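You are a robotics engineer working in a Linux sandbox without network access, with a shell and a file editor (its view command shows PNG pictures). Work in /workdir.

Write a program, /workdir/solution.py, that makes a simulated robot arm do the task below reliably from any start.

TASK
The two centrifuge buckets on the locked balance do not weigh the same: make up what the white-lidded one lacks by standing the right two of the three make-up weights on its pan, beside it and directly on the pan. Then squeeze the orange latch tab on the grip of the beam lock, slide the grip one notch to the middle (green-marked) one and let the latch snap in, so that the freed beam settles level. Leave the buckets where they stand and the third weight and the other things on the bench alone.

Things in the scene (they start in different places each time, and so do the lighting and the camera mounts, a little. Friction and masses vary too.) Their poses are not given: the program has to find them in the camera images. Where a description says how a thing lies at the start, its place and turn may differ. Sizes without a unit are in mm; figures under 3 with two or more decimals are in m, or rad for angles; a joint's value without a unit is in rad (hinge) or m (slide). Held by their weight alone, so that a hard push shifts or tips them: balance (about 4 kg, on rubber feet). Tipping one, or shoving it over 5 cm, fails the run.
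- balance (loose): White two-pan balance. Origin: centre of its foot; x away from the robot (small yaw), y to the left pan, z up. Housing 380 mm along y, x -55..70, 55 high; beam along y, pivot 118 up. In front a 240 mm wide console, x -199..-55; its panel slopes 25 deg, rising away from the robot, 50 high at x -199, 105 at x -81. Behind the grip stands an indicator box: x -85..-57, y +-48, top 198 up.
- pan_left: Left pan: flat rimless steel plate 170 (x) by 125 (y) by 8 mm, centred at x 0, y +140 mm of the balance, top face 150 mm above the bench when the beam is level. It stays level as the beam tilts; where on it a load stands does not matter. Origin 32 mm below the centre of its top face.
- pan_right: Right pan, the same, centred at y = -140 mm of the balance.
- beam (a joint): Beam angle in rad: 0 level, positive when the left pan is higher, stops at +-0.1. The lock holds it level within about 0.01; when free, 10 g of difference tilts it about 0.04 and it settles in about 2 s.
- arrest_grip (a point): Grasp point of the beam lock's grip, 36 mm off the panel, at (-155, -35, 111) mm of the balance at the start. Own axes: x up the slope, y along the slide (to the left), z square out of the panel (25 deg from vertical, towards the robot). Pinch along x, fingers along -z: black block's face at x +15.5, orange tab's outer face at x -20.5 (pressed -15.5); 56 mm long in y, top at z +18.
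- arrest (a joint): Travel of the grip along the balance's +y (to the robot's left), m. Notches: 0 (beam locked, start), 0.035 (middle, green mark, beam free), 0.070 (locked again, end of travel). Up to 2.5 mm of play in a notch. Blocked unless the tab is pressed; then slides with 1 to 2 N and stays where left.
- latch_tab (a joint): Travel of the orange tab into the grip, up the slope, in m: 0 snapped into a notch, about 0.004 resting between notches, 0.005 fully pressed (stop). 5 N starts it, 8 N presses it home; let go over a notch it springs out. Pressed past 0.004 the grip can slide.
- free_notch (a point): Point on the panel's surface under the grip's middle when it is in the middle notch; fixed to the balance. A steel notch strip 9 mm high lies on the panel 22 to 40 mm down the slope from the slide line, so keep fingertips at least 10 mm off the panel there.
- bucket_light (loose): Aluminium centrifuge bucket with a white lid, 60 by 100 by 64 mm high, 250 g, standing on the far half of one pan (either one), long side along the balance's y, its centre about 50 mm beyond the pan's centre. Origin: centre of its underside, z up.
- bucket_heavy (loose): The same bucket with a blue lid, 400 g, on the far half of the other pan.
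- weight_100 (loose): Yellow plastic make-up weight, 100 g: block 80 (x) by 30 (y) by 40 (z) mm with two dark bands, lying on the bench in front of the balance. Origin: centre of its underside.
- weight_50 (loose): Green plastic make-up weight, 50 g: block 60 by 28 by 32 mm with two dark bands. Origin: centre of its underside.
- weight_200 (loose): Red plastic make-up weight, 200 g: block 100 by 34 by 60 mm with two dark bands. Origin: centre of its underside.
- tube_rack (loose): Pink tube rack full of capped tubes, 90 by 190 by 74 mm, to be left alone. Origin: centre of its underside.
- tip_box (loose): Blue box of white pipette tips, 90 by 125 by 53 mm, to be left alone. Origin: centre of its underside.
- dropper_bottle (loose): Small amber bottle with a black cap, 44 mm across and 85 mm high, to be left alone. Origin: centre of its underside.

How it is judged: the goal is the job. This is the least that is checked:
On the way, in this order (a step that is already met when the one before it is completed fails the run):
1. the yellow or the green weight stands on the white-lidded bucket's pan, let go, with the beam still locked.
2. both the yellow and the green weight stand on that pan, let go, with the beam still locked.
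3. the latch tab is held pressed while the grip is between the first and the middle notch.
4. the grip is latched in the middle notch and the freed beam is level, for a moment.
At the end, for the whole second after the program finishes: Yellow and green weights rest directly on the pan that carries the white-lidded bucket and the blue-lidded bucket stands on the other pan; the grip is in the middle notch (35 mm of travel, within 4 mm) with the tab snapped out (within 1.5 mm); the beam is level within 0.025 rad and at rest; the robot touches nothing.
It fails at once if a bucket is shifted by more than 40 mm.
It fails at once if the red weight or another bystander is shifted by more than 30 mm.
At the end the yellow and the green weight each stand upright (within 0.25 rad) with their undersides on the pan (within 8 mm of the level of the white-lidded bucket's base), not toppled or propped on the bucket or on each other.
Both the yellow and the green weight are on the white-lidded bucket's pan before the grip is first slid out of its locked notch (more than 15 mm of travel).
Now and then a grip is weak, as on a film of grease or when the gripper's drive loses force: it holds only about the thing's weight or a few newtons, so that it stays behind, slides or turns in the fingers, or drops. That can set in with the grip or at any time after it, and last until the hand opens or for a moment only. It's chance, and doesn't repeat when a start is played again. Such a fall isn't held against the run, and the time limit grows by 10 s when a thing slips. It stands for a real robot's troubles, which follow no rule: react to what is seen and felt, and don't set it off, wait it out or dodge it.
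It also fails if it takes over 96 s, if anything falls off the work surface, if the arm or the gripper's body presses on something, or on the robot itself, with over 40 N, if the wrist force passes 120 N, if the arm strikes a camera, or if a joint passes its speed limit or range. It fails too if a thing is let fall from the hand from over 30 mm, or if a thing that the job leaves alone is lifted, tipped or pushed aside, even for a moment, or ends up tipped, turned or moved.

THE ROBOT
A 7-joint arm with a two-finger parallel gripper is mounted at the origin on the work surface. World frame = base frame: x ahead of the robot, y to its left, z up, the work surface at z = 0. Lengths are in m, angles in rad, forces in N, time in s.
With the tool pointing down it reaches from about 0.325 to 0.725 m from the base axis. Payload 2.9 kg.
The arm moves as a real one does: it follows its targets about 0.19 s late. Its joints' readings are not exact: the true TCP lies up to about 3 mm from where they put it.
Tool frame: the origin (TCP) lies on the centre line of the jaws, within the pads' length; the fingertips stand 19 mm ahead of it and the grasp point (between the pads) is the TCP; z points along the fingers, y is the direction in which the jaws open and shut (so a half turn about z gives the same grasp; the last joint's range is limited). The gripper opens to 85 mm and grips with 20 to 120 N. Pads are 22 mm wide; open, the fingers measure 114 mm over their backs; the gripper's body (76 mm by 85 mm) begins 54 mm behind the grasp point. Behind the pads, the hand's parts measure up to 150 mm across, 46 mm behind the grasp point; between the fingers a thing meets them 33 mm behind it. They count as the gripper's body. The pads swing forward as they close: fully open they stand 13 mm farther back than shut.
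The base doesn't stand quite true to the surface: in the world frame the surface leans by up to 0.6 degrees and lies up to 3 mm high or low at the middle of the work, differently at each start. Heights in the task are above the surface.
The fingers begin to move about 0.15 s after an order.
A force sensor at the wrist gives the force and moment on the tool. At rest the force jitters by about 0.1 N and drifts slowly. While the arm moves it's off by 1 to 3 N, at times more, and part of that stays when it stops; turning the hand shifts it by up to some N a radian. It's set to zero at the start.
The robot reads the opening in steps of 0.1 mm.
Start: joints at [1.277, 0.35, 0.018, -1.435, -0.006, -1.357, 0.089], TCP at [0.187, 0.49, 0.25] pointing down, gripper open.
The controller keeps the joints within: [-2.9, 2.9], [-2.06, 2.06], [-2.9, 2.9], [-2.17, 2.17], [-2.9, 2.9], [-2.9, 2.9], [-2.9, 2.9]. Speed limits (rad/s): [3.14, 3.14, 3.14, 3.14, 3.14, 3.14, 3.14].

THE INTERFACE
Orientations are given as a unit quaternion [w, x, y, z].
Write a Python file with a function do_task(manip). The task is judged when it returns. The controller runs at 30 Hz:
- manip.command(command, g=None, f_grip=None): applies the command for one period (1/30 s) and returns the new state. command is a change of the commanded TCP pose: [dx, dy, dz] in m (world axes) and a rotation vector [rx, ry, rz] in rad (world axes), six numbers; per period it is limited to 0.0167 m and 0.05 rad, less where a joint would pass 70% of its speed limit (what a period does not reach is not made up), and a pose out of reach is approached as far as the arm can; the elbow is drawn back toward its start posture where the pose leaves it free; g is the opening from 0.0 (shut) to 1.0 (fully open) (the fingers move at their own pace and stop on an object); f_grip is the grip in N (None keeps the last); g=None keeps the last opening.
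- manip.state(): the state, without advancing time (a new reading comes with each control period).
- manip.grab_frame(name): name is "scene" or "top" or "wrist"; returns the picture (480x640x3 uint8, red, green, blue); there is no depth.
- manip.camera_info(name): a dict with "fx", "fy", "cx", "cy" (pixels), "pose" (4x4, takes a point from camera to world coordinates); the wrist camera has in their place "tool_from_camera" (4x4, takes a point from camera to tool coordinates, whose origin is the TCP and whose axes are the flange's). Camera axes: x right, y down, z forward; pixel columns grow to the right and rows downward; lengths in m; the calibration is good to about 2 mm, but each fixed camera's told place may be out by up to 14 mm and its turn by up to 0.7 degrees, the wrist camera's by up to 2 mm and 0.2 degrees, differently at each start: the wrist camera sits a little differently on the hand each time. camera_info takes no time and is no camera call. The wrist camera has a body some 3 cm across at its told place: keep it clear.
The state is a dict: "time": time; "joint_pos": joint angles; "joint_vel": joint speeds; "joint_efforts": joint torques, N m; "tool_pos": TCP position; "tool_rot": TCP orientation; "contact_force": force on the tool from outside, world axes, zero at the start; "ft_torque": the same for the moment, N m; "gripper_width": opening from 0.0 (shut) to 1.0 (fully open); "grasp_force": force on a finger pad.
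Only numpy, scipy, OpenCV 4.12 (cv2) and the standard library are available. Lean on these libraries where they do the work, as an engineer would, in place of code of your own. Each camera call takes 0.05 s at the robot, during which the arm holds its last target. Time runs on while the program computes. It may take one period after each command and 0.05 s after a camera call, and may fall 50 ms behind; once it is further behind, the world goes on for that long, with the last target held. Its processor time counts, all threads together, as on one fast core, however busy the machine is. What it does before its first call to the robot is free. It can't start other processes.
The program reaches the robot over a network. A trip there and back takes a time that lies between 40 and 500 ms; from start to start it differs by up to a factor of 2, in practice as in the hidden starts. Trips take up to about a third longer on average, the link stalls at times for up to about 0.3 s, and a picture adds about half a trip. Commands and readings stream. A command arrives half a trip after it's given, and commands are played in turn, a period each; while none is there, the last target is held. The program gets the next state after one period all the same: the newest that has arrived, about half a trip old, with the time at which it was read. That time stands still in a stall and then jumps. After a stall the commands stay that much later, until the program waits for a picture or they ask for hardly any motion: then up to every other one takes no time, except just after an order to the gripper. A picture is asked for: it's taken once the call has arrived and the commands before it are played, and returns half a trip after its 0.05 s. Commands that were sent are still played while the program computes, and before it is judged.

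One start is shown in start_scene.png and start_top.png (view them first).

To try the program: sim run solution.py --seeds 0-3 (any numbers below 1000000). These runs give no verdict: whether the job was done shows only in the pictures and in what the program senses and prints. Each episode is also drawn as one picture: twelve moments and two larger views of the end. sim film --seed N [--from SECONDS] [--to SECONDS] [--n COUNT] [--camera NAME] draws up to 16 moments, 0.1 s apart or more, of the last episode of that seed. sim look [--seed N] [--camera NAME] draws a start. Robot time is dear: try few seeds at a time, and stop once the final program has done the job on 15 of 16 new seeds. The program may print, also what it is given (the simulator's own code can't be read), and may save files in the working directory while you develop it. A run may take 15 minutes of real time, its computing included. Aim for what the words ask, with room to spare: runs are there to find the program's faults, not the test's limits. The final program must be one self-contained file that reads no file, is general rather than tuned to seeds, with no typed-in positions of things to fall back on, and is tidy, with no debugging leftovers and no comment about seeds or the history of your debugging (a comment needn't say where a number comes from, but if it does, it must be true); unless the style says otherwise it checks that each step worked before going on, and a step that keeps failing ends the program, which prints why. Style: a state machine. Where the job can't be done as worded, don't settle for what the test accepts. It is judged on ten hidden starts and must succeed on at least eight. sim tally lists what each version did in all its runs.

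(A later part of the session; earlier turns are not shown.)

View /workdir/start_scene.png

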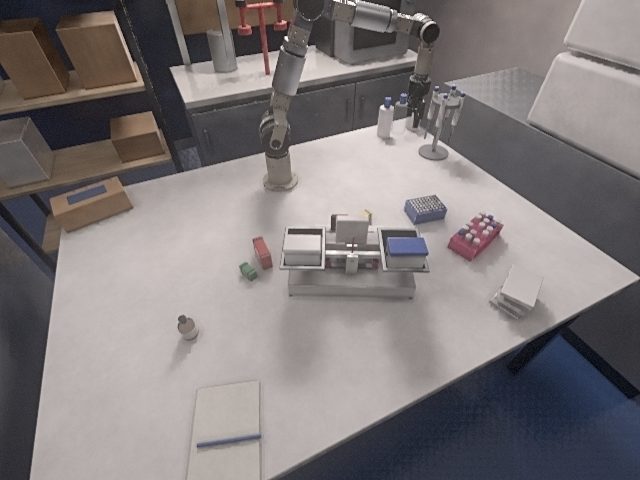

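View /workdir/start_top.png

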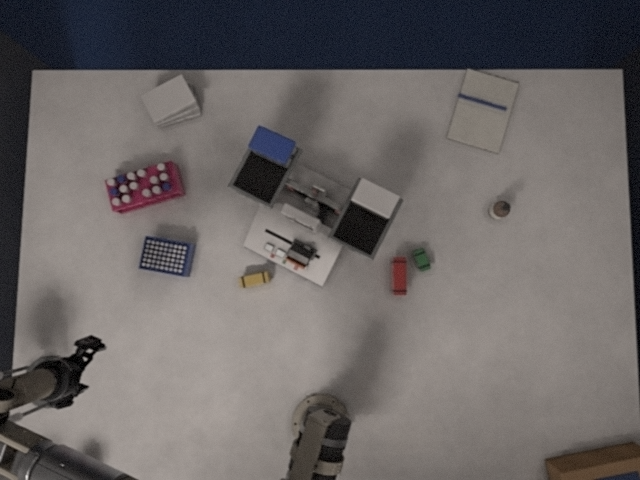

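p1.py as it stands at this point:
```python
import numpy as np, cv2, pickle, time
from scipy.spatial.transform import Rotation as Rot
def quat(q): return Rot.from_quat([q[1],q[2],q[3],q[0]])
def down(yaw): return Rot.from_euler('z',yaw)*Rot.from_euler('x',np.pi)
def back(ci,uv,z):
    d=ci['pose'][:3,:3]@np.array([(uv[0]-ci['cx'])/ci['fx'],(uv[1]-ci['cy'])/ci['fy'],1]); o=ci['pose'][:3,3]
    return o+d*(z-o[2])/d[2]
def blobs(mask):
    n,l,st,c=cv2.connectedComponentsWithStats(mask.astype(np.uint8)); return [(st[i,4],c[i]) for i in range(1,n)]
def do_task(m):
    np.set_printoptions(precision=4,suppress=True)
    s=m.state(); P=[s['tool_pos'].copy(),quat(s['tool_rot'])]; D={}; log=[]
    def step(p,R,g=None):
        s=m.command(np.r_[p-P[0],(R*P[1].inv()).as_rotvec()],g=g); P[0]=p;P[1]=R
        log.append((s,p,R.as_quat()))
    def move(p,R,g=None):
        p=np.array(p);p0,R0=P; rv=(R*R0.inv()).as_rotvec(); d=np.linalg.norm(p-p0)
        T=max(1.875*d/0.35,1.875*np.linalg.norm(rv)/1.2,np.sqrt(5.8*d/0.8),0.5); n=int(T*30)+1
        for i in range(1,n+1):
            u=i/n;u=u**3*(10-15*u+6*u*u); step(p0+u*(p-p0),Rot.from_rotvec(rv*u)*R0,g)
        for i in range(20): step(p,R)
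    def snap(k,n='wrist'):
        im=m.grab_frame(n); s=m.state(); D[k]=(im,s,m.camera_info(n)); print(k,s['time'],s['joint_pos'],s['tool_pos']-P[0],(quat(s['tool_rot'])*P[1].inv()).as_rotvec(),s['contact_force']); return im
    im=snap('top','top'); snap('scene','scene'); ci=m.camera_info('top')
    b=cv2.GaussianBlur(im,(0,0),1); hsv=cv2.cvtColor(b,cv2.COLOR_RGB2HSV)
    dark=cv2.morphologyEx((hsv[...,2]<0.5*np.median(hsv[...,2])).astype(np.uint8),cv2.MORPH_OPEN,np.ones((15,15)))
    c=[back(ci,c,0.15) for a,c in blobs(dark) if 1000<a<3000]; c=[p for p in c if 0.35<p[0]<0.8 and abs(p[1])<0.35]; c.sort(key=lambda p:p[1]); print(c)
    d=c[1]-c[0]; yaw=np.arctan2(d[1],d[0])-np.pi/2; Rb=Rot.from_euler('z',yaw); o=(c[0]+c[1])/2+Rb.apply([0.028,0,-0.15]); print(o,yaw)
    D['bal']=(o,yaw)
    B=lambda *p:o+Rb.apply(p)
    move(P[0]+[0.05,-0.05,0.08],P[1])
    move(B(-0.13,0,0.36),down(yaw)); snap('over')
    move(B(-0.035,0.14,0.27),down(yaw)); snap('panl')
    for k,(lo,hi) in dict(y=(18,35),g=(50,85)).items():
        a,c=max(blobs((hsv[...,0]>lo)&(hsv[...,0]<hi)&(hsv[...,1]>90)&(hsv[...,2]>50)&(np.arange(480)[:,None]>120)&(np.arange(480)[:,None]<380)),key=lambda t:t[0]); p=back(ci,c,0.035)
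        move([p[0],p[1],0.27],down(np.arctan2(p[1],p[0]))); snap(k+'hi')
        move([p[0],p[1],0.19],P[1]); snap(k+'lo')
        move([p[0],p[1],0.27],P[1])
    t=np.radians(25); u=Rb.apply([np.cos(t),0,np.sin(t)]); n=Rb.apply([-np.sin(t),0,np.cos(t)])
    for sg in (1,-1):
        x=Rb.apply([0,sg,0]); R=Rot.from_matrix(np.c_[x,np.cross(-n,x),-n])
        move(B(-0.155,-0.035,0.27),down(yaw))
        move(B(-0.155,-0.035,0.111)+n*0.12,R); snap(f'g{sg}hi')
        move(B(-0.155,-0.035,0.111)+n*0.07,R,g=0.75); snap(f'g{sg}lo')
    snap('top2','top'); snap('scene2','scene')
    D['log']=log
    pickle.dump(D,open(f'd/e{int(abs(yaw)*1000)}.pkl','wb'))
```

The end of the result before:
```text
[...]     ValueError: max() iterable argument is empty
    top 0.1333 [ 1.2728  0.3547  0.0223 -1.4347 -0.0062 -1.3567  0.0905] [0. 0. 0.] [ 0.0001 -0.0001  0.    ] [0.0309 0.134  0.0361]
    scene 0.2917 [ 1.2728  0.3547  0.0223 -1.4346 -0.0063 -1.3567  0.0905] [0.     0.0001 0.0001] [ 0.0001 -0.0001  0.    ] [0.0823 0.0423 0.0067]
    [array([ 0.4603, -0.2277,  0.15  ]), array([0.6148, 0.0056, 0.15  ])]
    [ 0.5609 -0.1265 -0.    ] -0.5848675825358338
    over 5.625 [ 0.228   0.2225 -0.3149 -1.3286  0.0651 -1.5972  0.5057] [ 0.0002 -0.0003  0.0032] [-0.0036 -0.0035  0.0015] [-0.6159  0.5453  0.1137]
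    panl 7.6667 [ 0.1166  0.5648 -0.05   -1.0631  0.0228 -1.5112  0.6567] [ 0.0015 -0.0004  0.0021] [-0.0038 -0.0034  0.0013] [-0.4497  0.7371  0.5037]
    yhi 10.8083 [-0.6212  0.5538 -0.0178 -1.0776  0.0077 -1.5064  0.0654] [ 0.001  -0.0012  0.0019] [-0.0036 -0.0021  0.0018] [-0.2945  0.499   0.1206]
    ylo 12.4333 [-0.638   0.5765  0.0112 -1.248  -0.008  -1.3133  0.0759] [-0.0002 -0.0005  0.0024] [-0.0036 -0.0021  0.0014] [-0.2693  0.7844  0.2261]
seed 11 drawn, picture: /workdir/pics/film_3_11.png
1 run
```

```bash
cd /workdir; python3 -c "
import cv2,numpy as np
im=cv2.imread('tops/4.png');b=cv2.GaussianBlur(im,(0,0),1); h=cv2.cvtColor(b,cv2.COLOR_BGR2HSV)
print(b[266,207],h[266,207],h[233,367], h[266,282])
"
```

View /workdir/pics/film_2_4.png

```text
[55 82 54] [61 87 82] [ 21 119 157] [  8 138  59]
```

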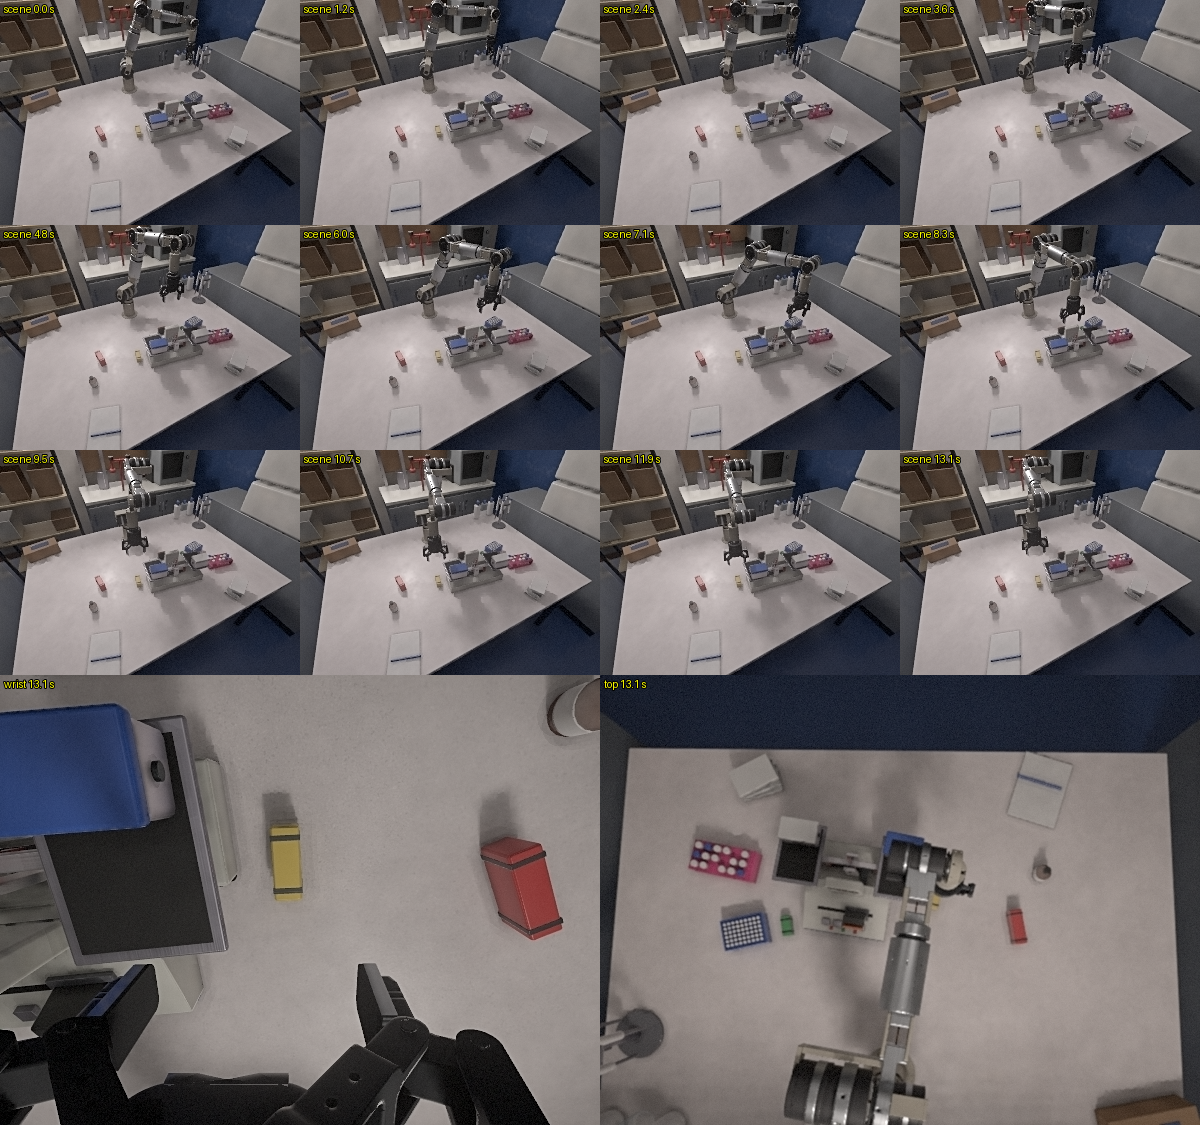

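```bash
cd /workdir; sed -i 's/hsv\[...,1\]>90/hsv[...,1]>65/' p1.py; sim run p1.py --seeds 4; sim run p1.py --seeds 11; ls d; cat > show.py <<'E'
import pickle,cv2,numpy as np,sys
D=pickle.load(open(sys.argv[1],'rb'))
ks=[k for k in D if k not in('log','bal','top','scene','top2')]
I=[cv2.putText(D[k][0][...,::-1].copy(),k,(5,20),0,0.7,(0,255,255),2) for k in ks]
while len(I)%3: I.append(I[0]*0)
cv2.imwrite(sys.argv[2],np.vstack([np.hstack(I[i:i+3]) for i in range(0,len(I),3)]))
E
python3 show.py d/e147.pkl m.png;python3 show.py d/e584.pkl m2.png
```

View /workdir/m.png

View /workdir/m2.png

```text
seed 4: ran (36.01 s)
  peaks (forces smoothed over 0.04 s; joint_speed as a share of its limit): {'wrist_N': 2.0, 'joint_speed': 0.52}
  printed:
    top 0.1333 [ 1.281   0.3546  0.0223 -1.4412 -0.0061 -1.356   0.0909] [0.0001 0.     0.0002] [ 0.0004 -0.0002 -0.0001] [ 0.4662 -0.0829  0.7103]
    scene 0.3 [ 1.281   0.3547  0.0223 -1.4413 -0.0061 -1.3561  0.0909] [ 0.0001 -0.      0.0001] [ 0.0002 -0.0001 -0.0002] [ 0.5142 -0.3413  0.5428]
    [array([ 0.5501, -0.021 ,  0.15  ]), array([0.5907, 0.2536, 0.15  ])]
    [ 0.5981  0.1122 -0.    ] -0.14706020371834128
    over 5.05 [ 0.52    0.2878 -0.2153 -1.234   0.0552 -1.6176  0.4701] [0.0047 0.0003 0.0055] [-0.0027 -0.0098 -0.0066] [0.5623 1.3107 0.4664]
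    panl 7.0917 [ 0.4726  0.637   0.0189 -0.9323 -0.0183 -1.5632  0.6419] [0.0058 0.0005 0.0052] [-0.0019 -0.0114 -0.0071] [0.5193 0.925  0.6404]
    yhi 10.025 [-0.0942  0.3659 -0.0796 -1.3523  0.0277 -1.4139  0.0708] [0.0046 0.0004 0.0054] [-0.0028 -0.0102 -0.0063] [0.4928 1.0624 0.7614]
    ylo 11.6417 [-0.1143  0.4071 -0.0501 -1.5068  0.0194 -1.2183  0.0769] [0.0046 0.0002 0.0051] [-0.0032 -0.0096 -0.0067] [0.496  1.284  0.5755]
    ghi 16.3833 [ 0.5579  0.3082  0.2123 -1.4233 -0.0675 -1.4065  0.1413] [0.0047 0.0001 0.0054] [ 0.0054 -0.0094 -0.0066] [-0.0724  0.3158  0.5952]
    glo 17.9917 [ 0.6295  0.3687  0.1157 -1.5562 -0.0466 -1.2113  0.1239] [ 0.0038 -0.0005  0.0045] [ 0.0039 -0.0073 -0.0065] [0.3888 0.6948 0.6644]
    g1hi 24.7167 [ 0.7264 -0.1189 -0.149  -2.1583 -0.4146 -0.8    -0.5981] [0.0046 0.0001 0.0054] [ 0.0121 -0.0028 -0.0013] [ 0.2046 -0.2092  0.619 ]
    g1lo 26.2083 [ 0.9071  0.0274 -0.3791 -2.1666 -0.4263 -0.6368 -0.5894] [0.0043 0.0021 0.0055] [ 0.012  -0.0031  0.0034] [ 0.1103 -0.1952  0.0917]
    g-1hi 32.7833 [ 0.7261 -0.1116 -0.1375 -2.1532 -0.4304 -0.8193  2.5663] [0.0046 0.0001 0.0059] [-0.0058  0.001  -0.0107] [1.3103 1.0649 0.8663]
    g-1lo 34.3417 [ 0.8766  0.0296 -0.3391 -2.1656 -0.4487 -0.6578  2.5793] [0.0044 0.0018 0.0056] [-0.0071  0.0012 -0.006 ] [1.3662 1.1661 0.7682]
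    top2 34.5167 [ 0.8764  0.0296 -0.3398 -2.1656 -0.4487 -0.6577  2.5792] [0.0045 0.0014 0.0056] [-0.0071  0.0012 -0.0068] [1.4117 1.1627 0.8935]
    scene2 34.6667 [ 0.8753  0.0297 -0.3401 -2.1656 -0.4487 -0.6578  2.5791] [0.0046 0.0008 0.0056] [-0.0072  0.0013 -0.0082] [1.4642 1.0313 0.9433]
seed 4 drawn, picture: /workdir/pics/film_4_4.png
1 run
seed 11: ran (36.0 s)
  peaks (forces smoothed over 0.04 s; joint_speed as a share of its limit): {'wrist_N': 2.05, 'joint_speed': 0.64}
  printed:
    top 0.1333 [ 1.2728  0.3547  0.0223 -1.4347 -0.0062 -1.3567  0.0905] [0. 0. 0.] [ 0.0001 -0.0001  0.    ] [0.0309 0.134  0.0361]
    scene 0.2917 [ 1.2728  0.3547  0.0223 -1.4346 -0.0063 -1.3567  0.0905] [0.     0.0001 0.0001] [ 0.0001 -0.0001  0.    ] [0.0823 0.0423 0.0067]
    [array([ 0.4603, -0.2277,  0.15  ]), array([0.6148, 0.0056, 0.15  ])]
    [ 0.5609 -0.1265 -0.    ] -0.5848675825358338
    over 5.625 [ 0.228   0.2225 -0.3149 -1.3286  0.0651 -1.5972  0.5057] [ 0.0002 -0.0003  0.0032] [-0.0036 -0.0035  0.0015] [-0.6159  0.5453  0.1137]
    panl 7.6667 [ 0.1166  0.5648 -0.05   -1.0631  0.0228 -1.5112  0.6567] [ 0.0015 -0.0004  0.0021] [-0.0038 -0.0034  0.0013] [-0.4497  0.7371  0.5037]
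    yhi 10.8083 [-0.6199  0.554  -0.0173 -1.0771  0.0074 -1.5066  0.0655] [ 0.001  -0.0012  0.0019] [-0.0037 -0.0022  0.0018] [-0.1973  0.425   0.1496]
    ylo 12.4333 [-0.6367  0.5768  0.0115 -1.2475 -0.0082 -1.3135  0.076 ] [-0.0002 -0.0005  0.0025] [-0.0036 -0.0021  0.0014] [-0.2688  0.7832  0.2273]
    ghi 15.9417 [-0.7453  0.1948 -0.0823 -1.5805  0.0154 -1.3627  0.0808] [-0.0018 -0.0015  0.0028] [-0.0037 -0.0023 -0.0032] [-0.0733  0.861   0.0678]
    glo 17.55 [-0.7463  0.2513 -0.075  -1.7281  0.0186 -1.1583  0.0775] [ 0.0002 -0.0001  0.0029] [-0.0045 -0.0019  0.0029] [-0.2125  0.6309  0.0731]
    g1hi 24.775 [ 1.3797 -0.2594 -0.8824 -2.1712 -0.6934 -1.0235 -0.1539] [ 0.0002 -0.001   0.0035] [ 0.0051 -0.0028 -0.0001] [-0.8688  0.2698  0.2814]
    g1lo 26.2417 [ 1.3535  0.1034 -1.1089 -2.1628 -0.3703 -0.6699 -0.4638] [ 0.0028 -0.0004  0.0049] [0.0026 0.0007 0.0002] [-0.8024  0.0587  0.2411]
    g-1hi 32.825 [ 1.0285 -0.1768 -0.6486 -2.17   -0.5877 -0.9338  2.8452] [ 0.0031 -0.0003  0.0053] [-0.0017 -0.0012 -0.0021] [-0.2069  1.0663 -0.0099]
    g-1lo 34.3083 [ 1.349   0.0996 -1.0989 -2.1643 -0.3865 -0.6756  2.6951] [ 0.0029 -0.0006  0.0054] [-0.0031  0.0005 -0.0027] [-0.3343  1.0843  0.0326]
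    top2 34.475 [ 1.349   0.0997 -1.099  -2.164  -0.3863 -0.6754  2.695 ] [ 0.003  -0.0006  0.0055] [-0.0029  0.0002 -0.0029] [-0.4429  1.1626  0.1727]
    scene2 34.6583 [ 1.349   0.0998 -1.0992 -2.1639 -0.3862 -0.6754  2.695 ] [ 0.003  -0.0006  0.0055] [-0.0028  0.0001 -0.0031] [-0.4241  1.0859  0.0698]
seed 11 drawn, picture: /workdir/pics/film_5_11.png
1 run
e147.pkl
e584.pkl
```

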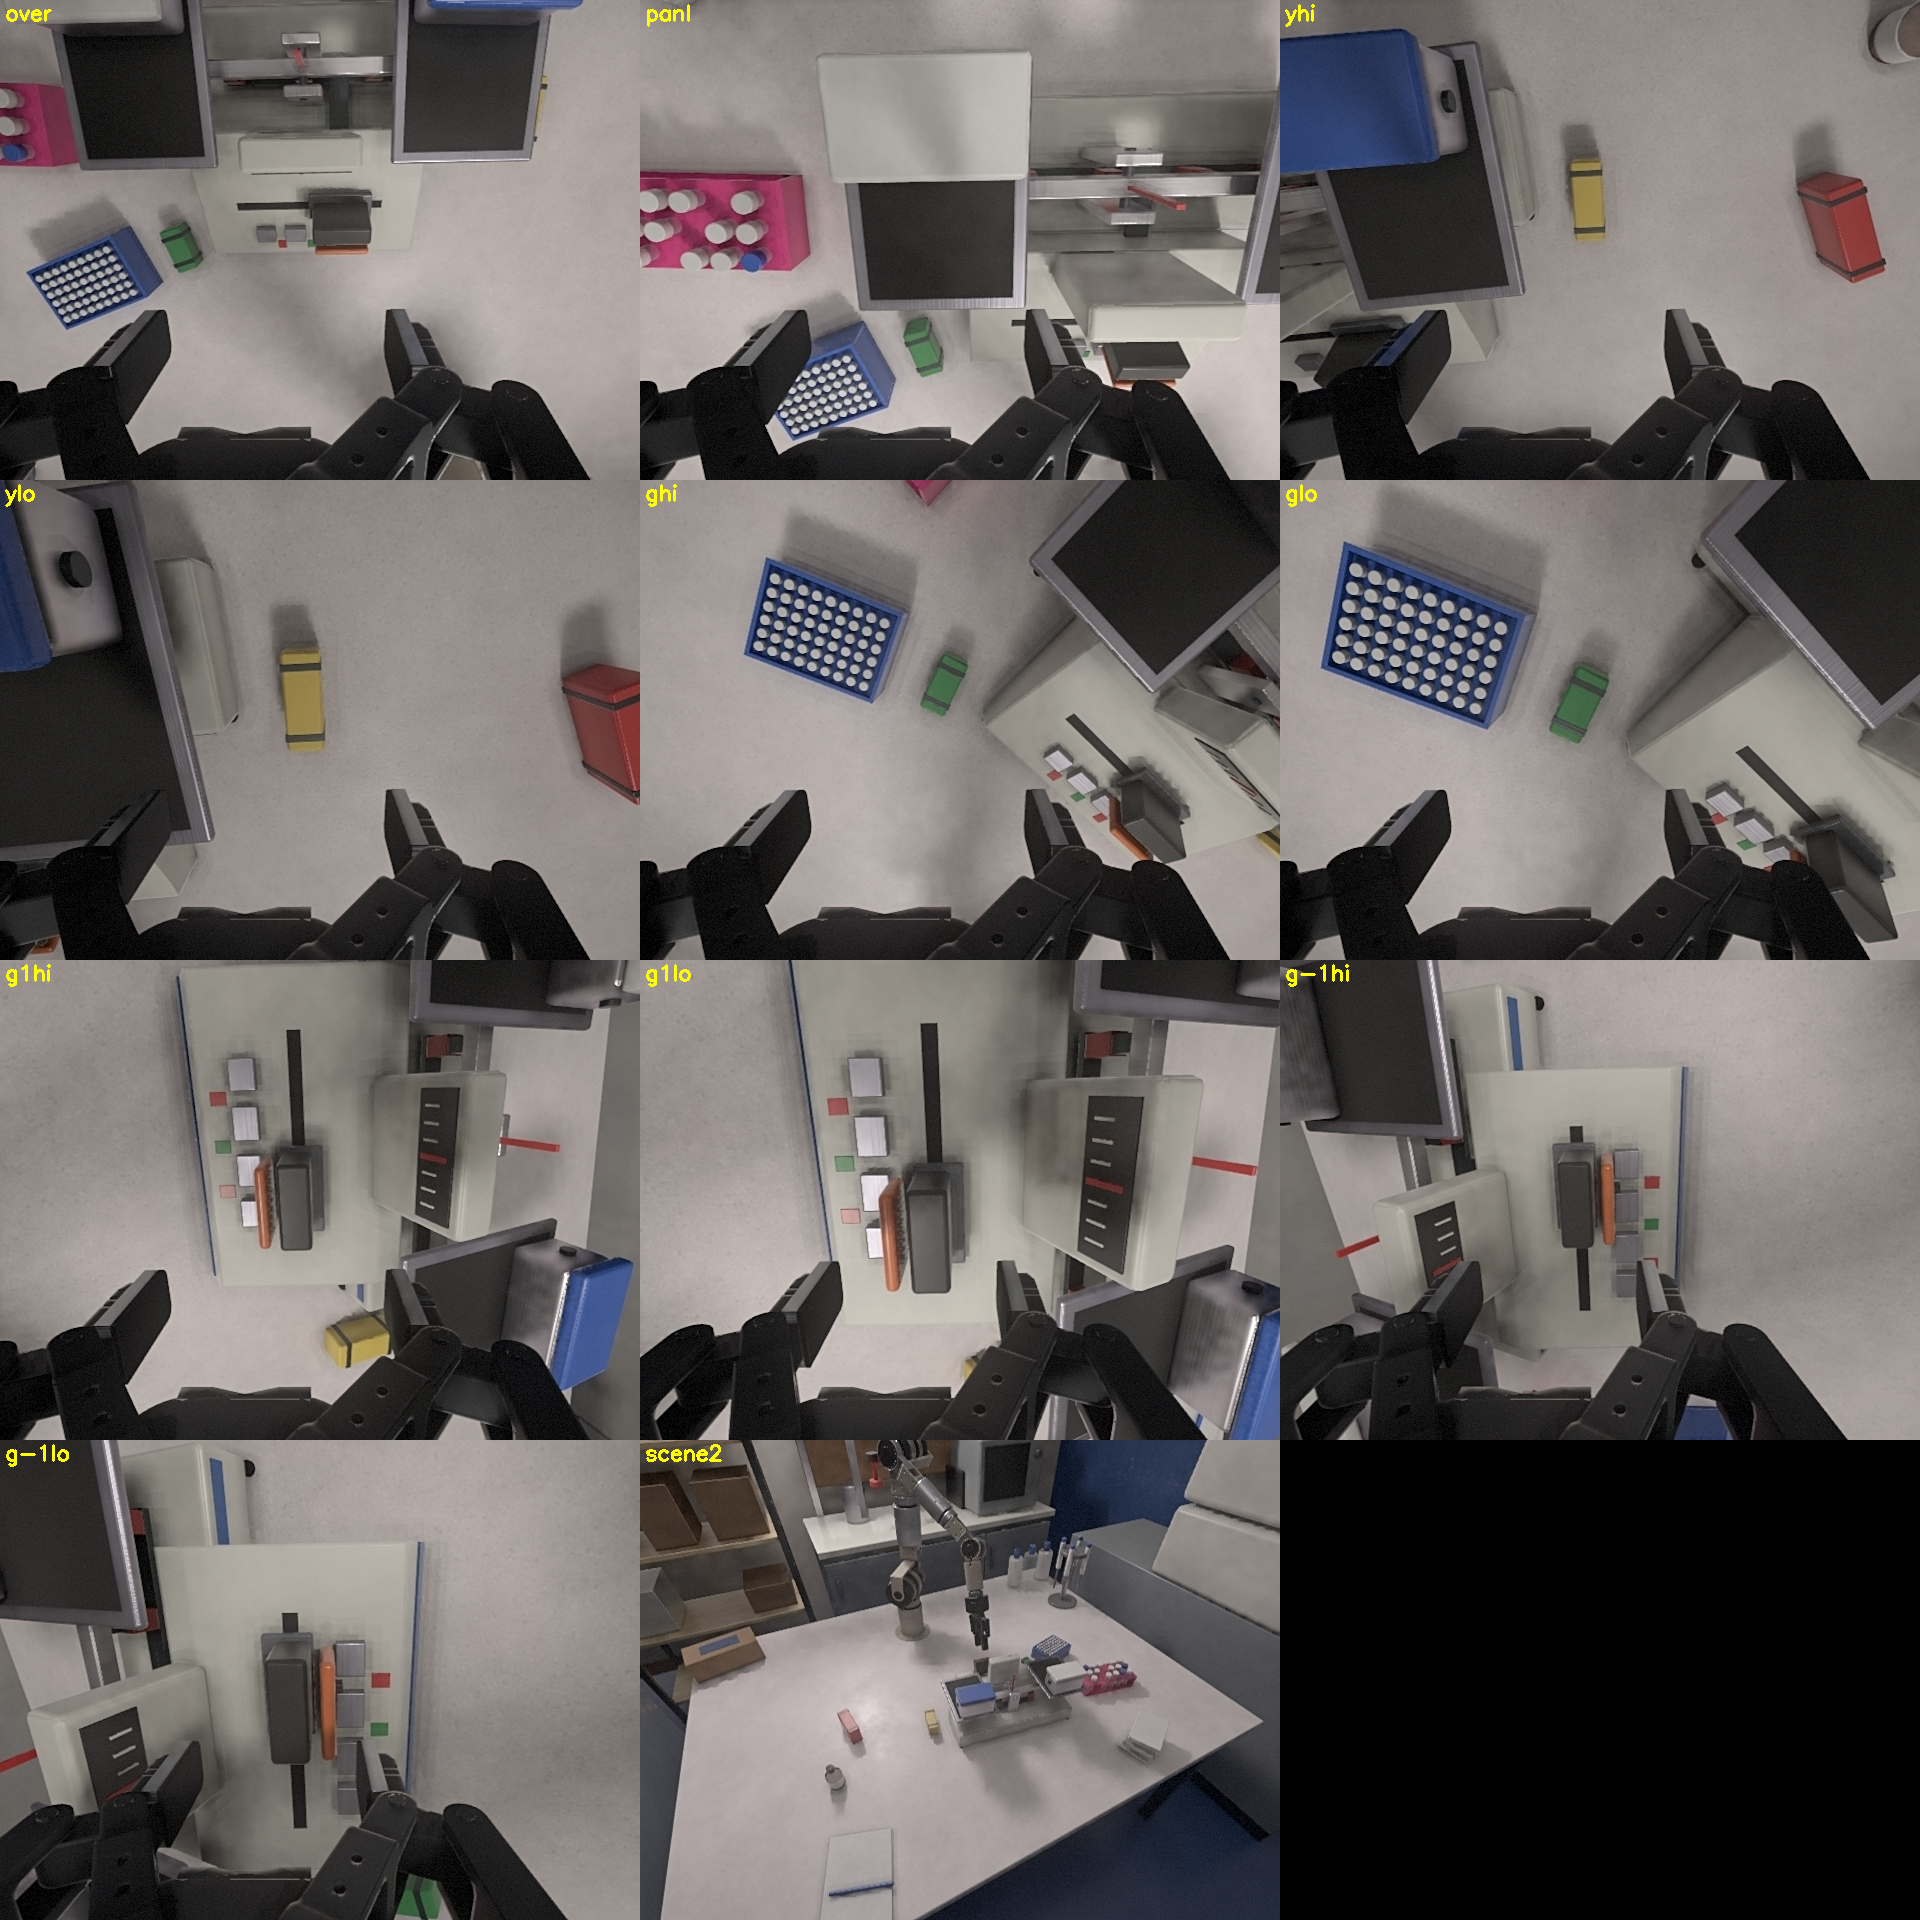

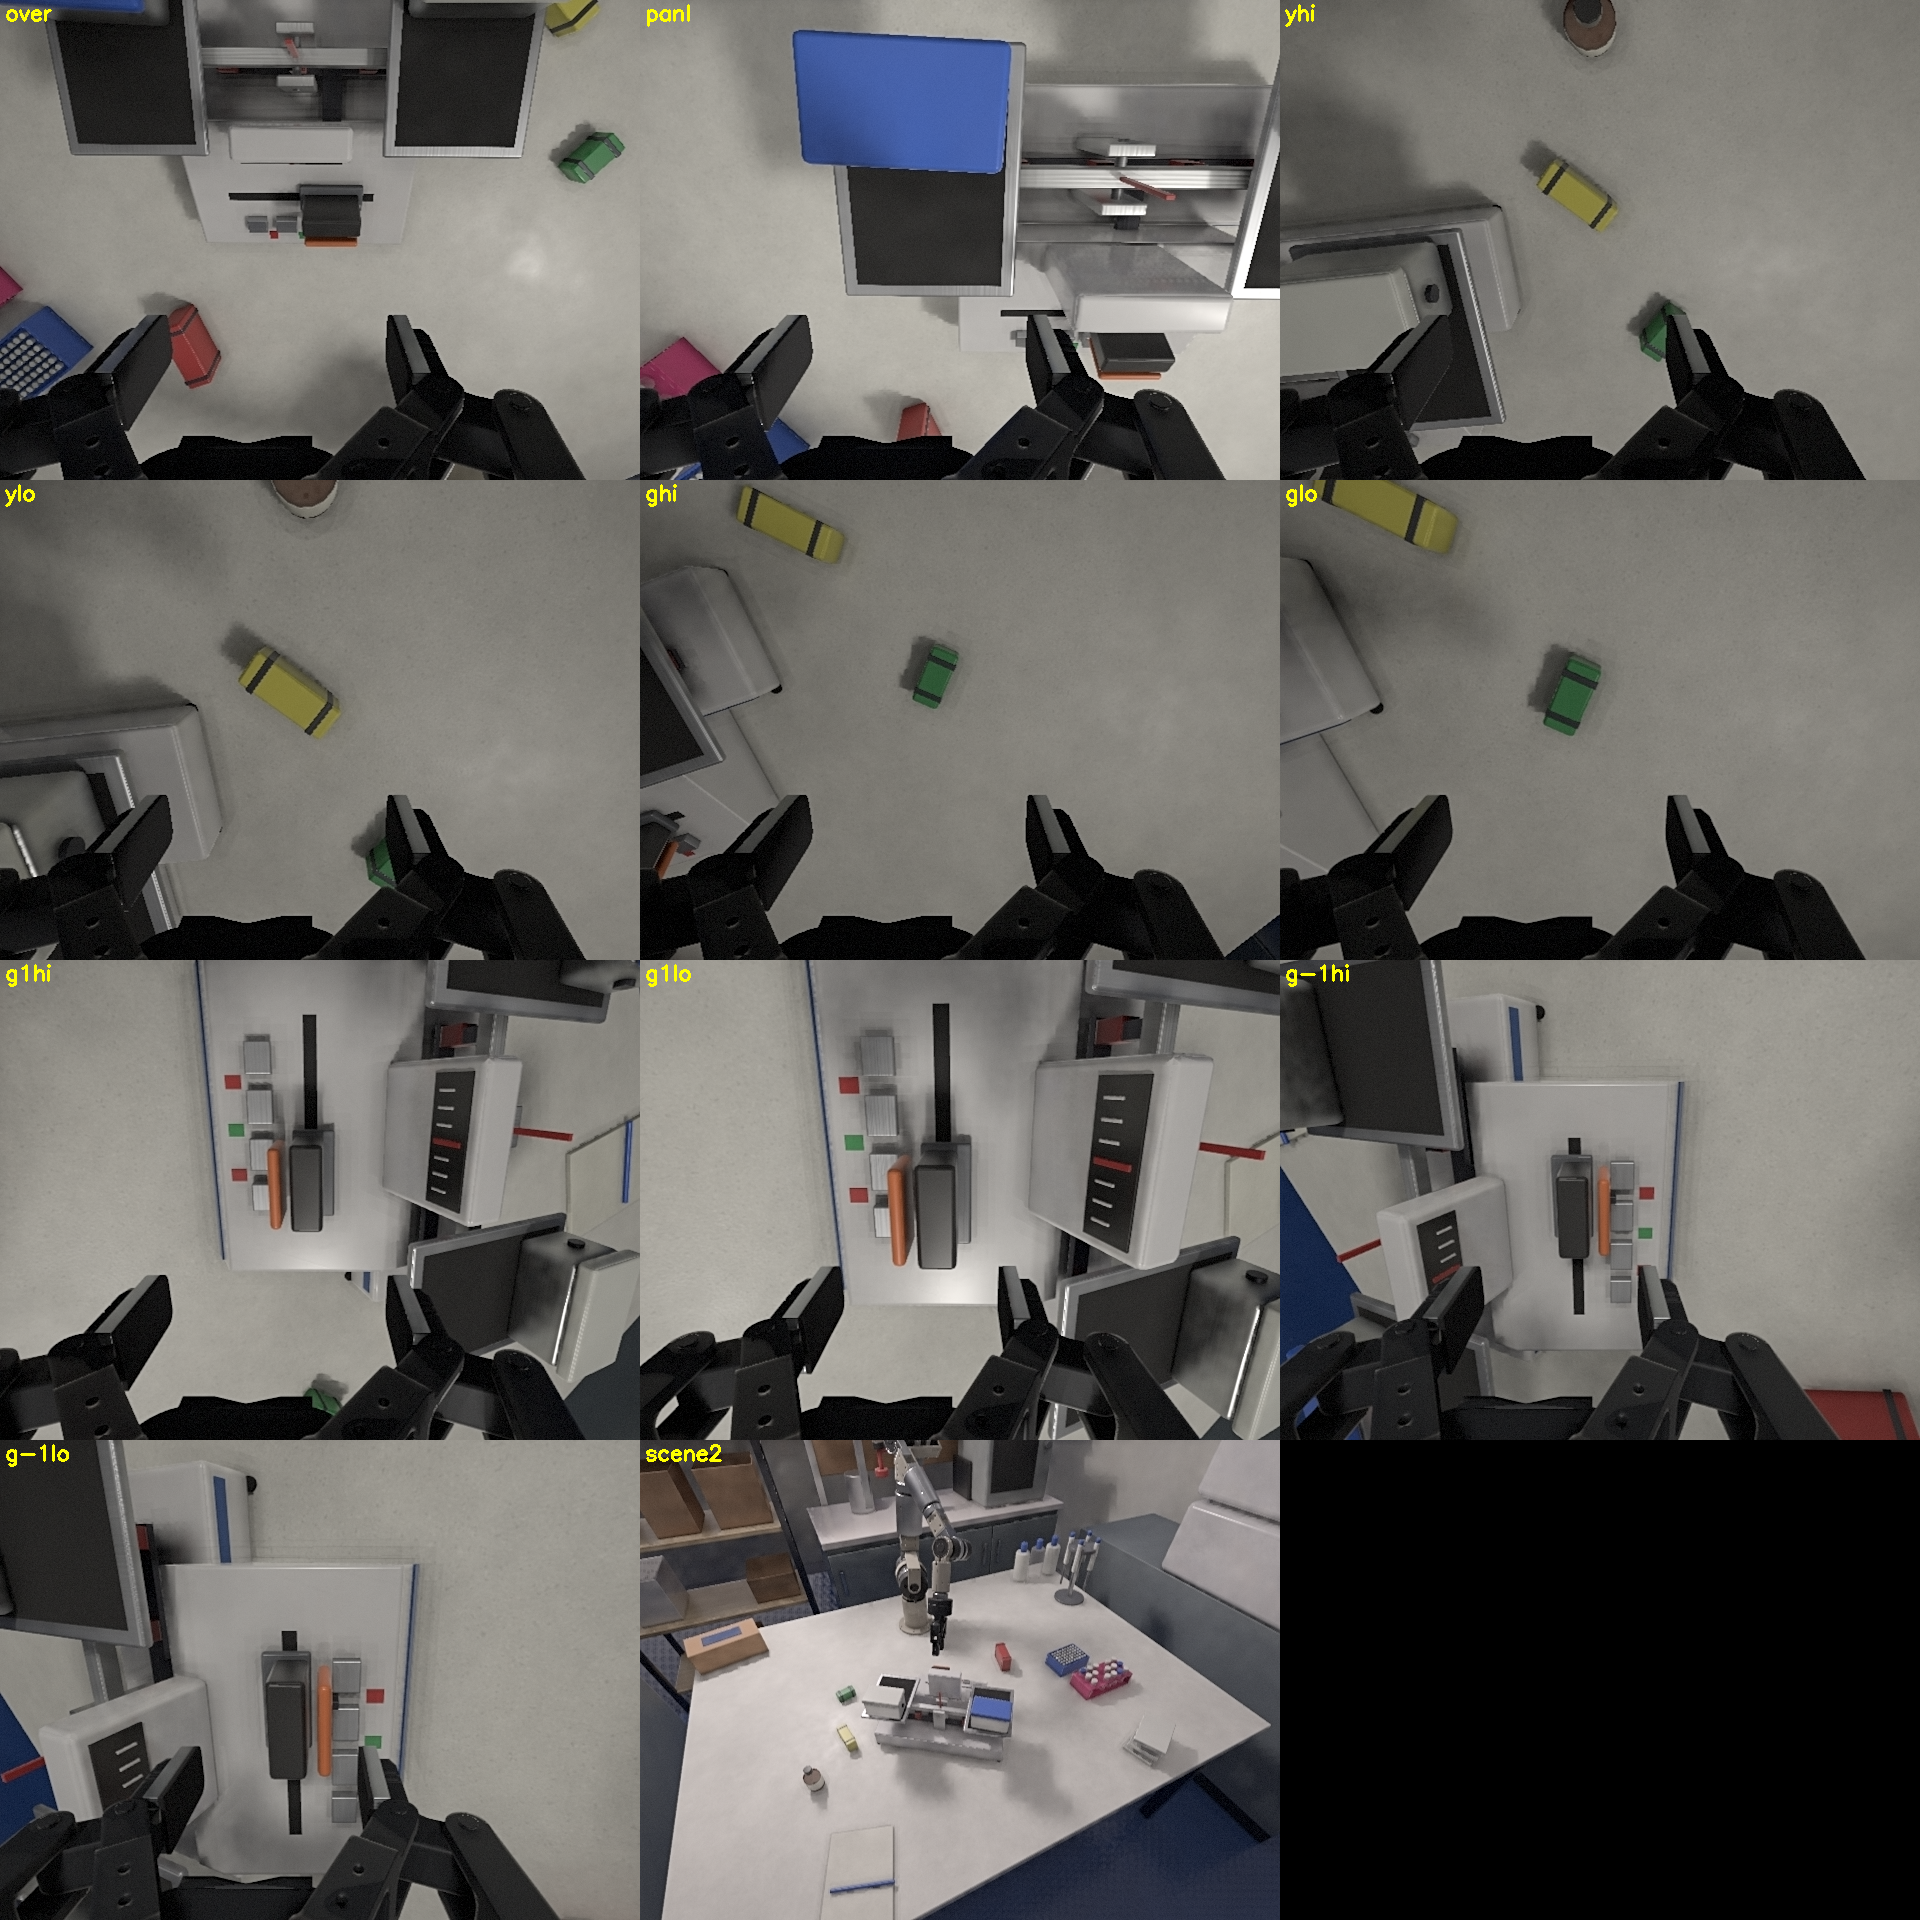

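```bash
cd /workdir; cat > fk.py <<'E'
import pickle,numpy as np
from scipy.spatial.transform import Rotation as Rot
from scipy.optimize import least_squares
np.set_printoptions(precision=4,suppress=True,linewidth=150)
for f in ['d/e147.pkl','d/e584.pkl']:
    L=pickle.load(open(f,'rb'))['log']
    q=np.array([l[0]['joint_pos'] for l in L])[::4];p=np.array([l[0]['tool_pos'] for l in L])[::4];R=Rot.from_quat(np.array([l[0]['tool_rot'] for l in L])[::4][:,[1,2,3,0]])
    ax=np.array([[0,0,1],[0,1,0],[0,0,1],[0,-1,0],[0,0,1],[0,-1,0],[0,0,1]])
    Rs=[Rot.identity(len(q))]
    for i in range(7): Rs.append(Rs[-1]*Rot.from_rotvec(q[:,i:i+1]*ax[i]))
    print((Rs[-1].inv()*R).as_rotvec()[::40])
    A=np.concatenate([r.as_matrix() for r in Rs],2).reshape(-1,24)
    x=np.linalg.lstsq(A,p.ravel(),rcond=1e-6)[0];print(x.reshape(8,3),np.abs(A@x-p.ravel()).max())
    t=np.array([l[0]['time'] for l in L]);pc=np.array([l[1] for l in L]);pm=np.array([l[0]['tool_pos'] for l in L]);F=np.array([l[0]['contact_force'] for l in L])
    for i in range(150,330,4): print(i,round(t[i],2),pc[i],(pm[i]-pc[i])*1000,F[i])
E
python3 fk.py
```

```text
[[ 0.      0.      3.1416]
 [ 0.     -0.      3.1416]
 [ 0.     -0.      3.1416]
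 [-0.     -0.      3.1416]
 [ 0.      0.      3.1416]
 [ 0.     -0.      3.1416]]
[[ 0.      0.      0.1139]
 [-0.      0.0328  0.1139]
 [ 0.      0.0328  0.2119]
 [-0.     -0.0285  0.2119]
 [-0.     -0.0285  0.1927]
 [ 0.     -0.0263  0.1927]
 [-0.     -0.0263  0.1469]
 [ 0.      0.      0.1469]] 8.326672684688674e-16
150 5.72 [0.5386 0.2064 0.3057] [-38.5035 -46.198   39.0352] [0.3473 0.3245 1.8755]
154 5.84 [0.56   0.2297 0.2889] [-40.4944 -48.469   40.747 ] [-0.3223  0.8984  0.901 ]
158 5.98 [0.5752 0.2463 0.2769] [-33.4627 -40.61    35.0303] [1.3143 0.4696 0.3095]
162 6.12 [0.5827 0.2544 0.271 ] [-19.9823 -24.9994  23.6098] [ 0.5018  1.3025 -0.0723]
166 6.24 [0.584  0.2558 0.27  ] [-7.6885 -9.7321 13.493 ] [0.3893 1.4192 0.4778]
170 6.38 [0.584  0.2558 0.27  ] [-0.5792  1.9976  7.5898] [0.2346 2.4787 0.3729]
174 6.51 [0.584  0.2558 0.27  ] [3.0162 1.671  6.2474] [0.6177 1.248  0.4085]
178 6.65 [0.584  0.2558 0.27  ] [4.604  0.0586 5.8584] [0.4873 0.9646 0.8313]
182 6.78 [0.584  0.2558 0.27  ] [ 5.1614 -0.4611  5.6514] [0.4922 1.0868 0.5505]
186 6.91 [0.584  0.2558 0.27  ] [ 5.4351 -0.0573  5.4326] [0.6448 1.2054 0.6455]
190 7.22 [0.5838 0.2549 0.27  ] [6.0875 1.5867 5.0976] [0.5743 0.9403 0.7098]
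194 7.35 [0.5828 0.2494 0.27  ] [6.4174 6.8001 3.8988] [0.7167 1.1592 0.7816]
198 7.48 [0.5804 0.2365 0.27  ] [ 7.1764 18.4072  3.3366] [0.4068 1.1232 0.7251]
202 7.62 [0.5763 0.2149 0.27  ] [ 9.8574 33.7478  4.295 ] [0.5068 1.4314 0.9157]
206 7.75 [0.5706 0.1848 0.27  ] [13.3667 50.9053  4.9476] [0.6873 2.0191 0.462 ]
210 7.88 [0.5636 0.1476 0.27  ] [17.0237 65.4746  5.5402] [2.2697 1.6861 0.9776]
214 8.02 [0.5556 0.1052 0.27  ] [19.3382 76.0226  5.8477] [0.4241 1.8369 1.0308]
218 8.16 [0.5472 0.0604 0.27  ] [21.1802 83.6387  6.1598] [1.0504 0.0938 0.7457]
222 8.28 [0.5388 0.0159 0.27  ] [22.4555 88.788   6.3811] [0.9074 1.8119 1.2194]
226 8.42 [ 0.531  -0.0255  0.27  ] [22.0825 85.8282  6.5361] [-1.0944  1.1733  0.3846]
230 8.56 [ 0.5243 -0.0611  0.27  ] [19.9883 74.8647  6.5893] [-0.7708  1.0516  0.1907]
234 8.69 [ 0.519  -0.0891  0.27  ] [17.3168 60.9239  6.5562] [1.0113 1.2588 0.2697]
238 8.82 [ 0.5153 -0.1085  0.27  ] [13.7054 43.8233  6.5994] [0.3956 0.4363 0.469 ]
242 8.96 [ 0.5133 -0.1194  0.27  ] [ 9.1321 26.8093  6.4553] [1.3115 1.1261 0.7564]
246 9.08 [ 0.5125 -0.1234  0.27  ] [ 6.5738 13.7227  6.3156] [0.4076 0.664  1.3551]
250 9.22 [ 0.5124 -0.1238  0.27  ] [4.7479 3.7814 6.2674] [0.9038 0.6995 0.9665]
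254 9.35 [ 0.5124 -0.1238  0.27  ] [ 4.1551 -0.1272  6.1224] [0.1168 0.8354 0.917 ]
258 9.48 [ 0.5124 -0.1238  0.27  ] [4.3216 0.6072 5.1425] [0.572  1.1318 1.0006]
262 9.62 [ 0.5124 -0.1238  0.27  ] [4.7448 1.4654 4.9835] [0.5738 1.2424 0.846 ]
266 9.76 [ 0.5124 -0.1238  0.27  ] [4.7067 0.9073 5.2069] [0.5308 0.9772 0.5897]
270 10.06 [ 0.5124 -0.1238  0.2699] [4.6325 0.3411 5.4274] [0.5582 1.1669 0.6062]
274 10.19 [ 0.5124 -0.1238  0.2642] [ 4.622   0.2361 11.1536] [0.5019 1.138  0.6318]
278 10.32 [ 0.5124 -0.1238  0.2458] [ 4.7272  0.1427 28.3849] [0.4941 1.0442 0.6992]
282 10.46 [ 0.5124 -0.1238  0.2203] [ 4.7213  0.1123 46.8248] [0.3411 1.0796 1.064 ]
286 10.6 [ 0.5124 -0.1238  0.1992] [ 4.8123 -0.007  50.3235] [0.3333 0.8208 0.3971]
290 10.73 [ 0.5124 -0.1238  0.1905] [ 4.771  -0.1852 36.6133] [ 0.3761  0.2895 -0.0614]
294 10.85 [ 0.5124 -0.1238  0.19  ] [ 4.5907 -0.2686 21.2477] [0.3585 1.4734 0.1193]
298 10.99 [ 0.5124 -0.1238  0.19  ] [ 4.592  -0.1126 10.868 ] [0.631  1.6541 0.2734]
302 11.12 [ 0.5124 -0.1238  0.19  ] [4.7394 0.1667 7.4376] [0.3758 1.129  0.786 ]
306 11.26 [ 0.5124 -0.1238  0.19  ] [4.77   0.5298 6.1413] [0.3292 1.3109 0.8873]
310 11.4 [ 0.5124 -0.1238  0.19  ] [4.7082 0.2732 5.6658] [0.3408 1.392  0.747 ]
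314 11.71 [ 0.5124 -0.1238  0.1905] [4.6109 0.1884 4.5252] [0.6249 1.3193 0.6704]
318 11.84 [ 0.5124 -0.1238  0.1992] [ 4.6322  0.1706 -4.3363] [0.5455 1.3018 0.7819]
322 11.98 [ 0.5124 -0.1238  0.2203] [  4.0546   0.24   -25.4932] [1.4881 1.2435 0.6543]
326 12.1 [ 0.5124 -0.1238  0.2458] [  2.5034   0.5248 -42.006 ] [0.4463 0.8496 0.0979]
[[-0.     -0.      3.1416]
 [-0.      0.      3.1416]
 [ 0.     -0.      3.1416]
 [ 0.     -0.      3.1416]
 [ 0.     -0.      3.1416]
 [ 0.      0.      3.1416]
 [-0.     -0.      3.1416]]
[[-0.      0.      0.1139]
 [ 0.      0.0328  0.1139]
 [-0.      0.0328  0.2119]
 [ 0.     -0.0285  0.2119]
 [ 0.     -0.0285  0.1927]
 [-0.     -0.0263  0.1927]
 [ 0.     -0.0263  0.1469]
 [ 0.     -0.      0.1469]] 9.992007221626409e-16
150 5.33 [ 0.4525 -0.0548  0.36  ] [1.6459 0.1091 2.9316] [-0.7304  0.5898 -0.1758]
154 5.66 [ 0.4525 -0.0547  0.36  ] [ 0.084  -0.3507  3.1737] [-0.4442  0.6252  0.0057]
158 5.8 [ 0.4559 -0.0534  0.3581] [-3.5308 -1.7969  4.956 ] [-0.3852  0.3891  0.1389]
162 5.92 [ 0.4687 -0.0481  0.3507] [-16.0077  -6.7813  12.0042] [-0.1658  0.4492  0.1475]
166 6.07 [ 0.492  -0.0385  0.3373] [-35.7911 -14.48    23.0108] [-1.1314  0.2698  1.242 ]
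170 6.2 [ 0.5226 -0.026   0.3197] [-52.004  -21.7773  31.868 ] [-1.2173  0.5309  0.6011]
174 6.33 [ 0.5547 -0.0128  0.3012] [-60.4255 -26.4635  37.2934] [-0.4611 -0.5121 -0.4868]
178 6.47 [ 0.5823 -0.0014  0.2853] [-58.5595 -25.6598  36.3519] [-1.2045  0.763  -0.8837]
182 6.58 [0.6006 0.0061 0.2748] [-50.2524 -21.8703  31.331 ] [-0.4008  1.1689  0.1976]
186 6.73 [0.6082 0.0092 0.2705] [-27.7559 -11.1901  18.016 ] [ 1.132   2.1766 -0.1632]
190 6.87 [0.609  0.0095 0.27  ] [-11.8363  -4.195    8.2675] [ 0.0971  1.0897 -0.3855]
194 7.0 [0.609  0.0095 0.27  ] [-3.7129 -1.3333  4.3271] [-0.133   0.9215  0.0494]
198 7.12 [0.609  0.0095 0.27  ] [-1.1118 -0.7763  3.4992] [-0.6986  0.8265  0.1733]
202 7.27 [0.609  0.0095 0.27  ] [-0.238  -0.6311  3.104 ] [-0.4893  0.8817  0.0372]
206 7.38 [0.609  0.0095 0.27  ] [ 0.298  -0.6478  2.7573] [-0.5972  0.6065  0.0553]
210 7.71 [0.609  0.0095 0.27  ] [ 1.3369 -0.4176  1.7183] [-0.4891  0.5378  0.4081]
214 7.84 [0.6085 0.0082 0.27  ] [1.0741 0.9709 1.4227] [-0.3906  0.641   0.2131]
218 7.97 [0.6064 0.0023 0.27  ] [2.6258 6.6792 2.1567] [-0.7287  0.8667  0.1568]
222 8.1 [ 0.6018 -0.0103  0.27  ] [ 6.3016 17.5736  2.5612] [-0.2919  0.816   0.2422]
226 8.23 [ 0.5945 -0.0306  0.27  ] [11.1173 33.8309  2.7406] [-0.3797  0.5387  0.2177]
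230 8.38 [ 0.5845 -0.0584  0.27  ] [16.3254 48.4927  2.8505] [-0.9841 -0.1353  0.2293]
234 8.51 [ 0.572  -0.0928  0.27  ] [21.6525 61.0097  2.848 ] [ 0.1858  1.1436 -0.6825]
238 8.63 [ 0.5577 -0.1324  0.27  ] [26.5525 71.4471  3.2528] [-0.6925  0.9148  0.6842]
242 8.77 [ 0.5423 -0.1751  0.27  ] [29.8731 79.7438  3.3663] [-0.5857  1.1708  0.4114]
246 8.9 [ 0.5266 -0.2187  0.27  ] [31.669  84.1115  3.4871] [-0.3605  0.4623  0.3482]
250 9.03 [ 0.5114 -0.2609  0.27  ] [31.7522 84.0641  3.5231] [-1.1581 -0.5366  0.3846]
254 9.17 [ 0.4975 -0.2993  0.27  ] [29.1596 79.8349  3.7352] [-0.0917 -0.2143  0.3151]
258 9.31 [ 0.4856 -0.3323  0.27  ] [22.8417 68.7233  5.0926] [-0.7791  1.34    0.3716]
262 9.44 [ 0.4762 -0.3582  0.27  ] [16.3973 54.3835  5.4347] [-0.3206  0.9962  0.7515]
266 9.57 [ 0.4696 -0.3765  0.27  ] [10.2358 41.1169  5.6754] [-0.3669  0.3226 -0.0964]
270 9.7 [ 0.4657 -0.3873  0.27  ] [ 4.106  26.3339  5.6661] [-0.3679 -0.1929 -0.3462]
274 9.84 [ 0.4641 -0.3918  0.27  ] [-0.0583 12.8616  5.3582] [-1.0399 -0.0442  0.4504]
278 9.97 [ 0.4638 -0.3925  0.27  ] [-0.8495  5.1197  4.2178] [-0.7864  0.5762  0.2899]
282 10.11 [ 0.4638 -0.3925  0.27  ] [-0.7354  1.0927  3.3705] [-0.2724  0.8777  0.2533]
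286 10.24 [ 0.4638 -0.3925  0.27  ] [-0.2149  0.2934  3.0251] [-0.1996  0.7049  0.4417]
290 10.38 [ 0.4638 -0.3925  0.27  ] [ 0.178  -0.0294  2.7533] [-0.269   0.8764  0.2474]
294 10.5 [ 0.4638 -0.3925  0.27  ] [ 0.4737 -0.3855  2.5345] [-0.1692  0.9051  0.2056]
298 10.63 [ 0.4638 -0.3925  0.27  ] [ 0.7395 -0.7962  2.2908] [-0.3206  0.756   0.1695]
302 10.95 [ 0.4638 -0.3925  0.2668] [ 0.3831 -0.8473  4.6105] [-0.3291  0.5091  0.2166]
306 11.08 [ 0.4638 -0.3925  0.2515] [-0.2877 -0.4009 20.2611] [-0.2073  0.3446  0.6624]
310 11.22 [ 0.4638 -0.3925  0.2267] [-0.2805 -0.4763 39.4212] [-0.3183  0.4046  0.8827]
314 11.35 [ 0.4638 -0.3925  0.2035] [-0.2338 -0.4299 49.0107] [-0.3612  0.8431  0.5928]
318 11.48 [ 0.4638 -0.3925  0.1914] [-0.1485 -0.6    41.3686] [-0.8822  1.3096 -0.0967]
322 11.61 [ 0.4638 -0.3925  0.19  ] [-0.3581 -0.5309 24.0111] [-0.1722  0.7476 -0.6216]
326 11.74 [ 0.4638 -0.3925  0.19  ] [-0.1457 -0.2509 11.3131] [ 0.3126  0.601  -0.6249]
```

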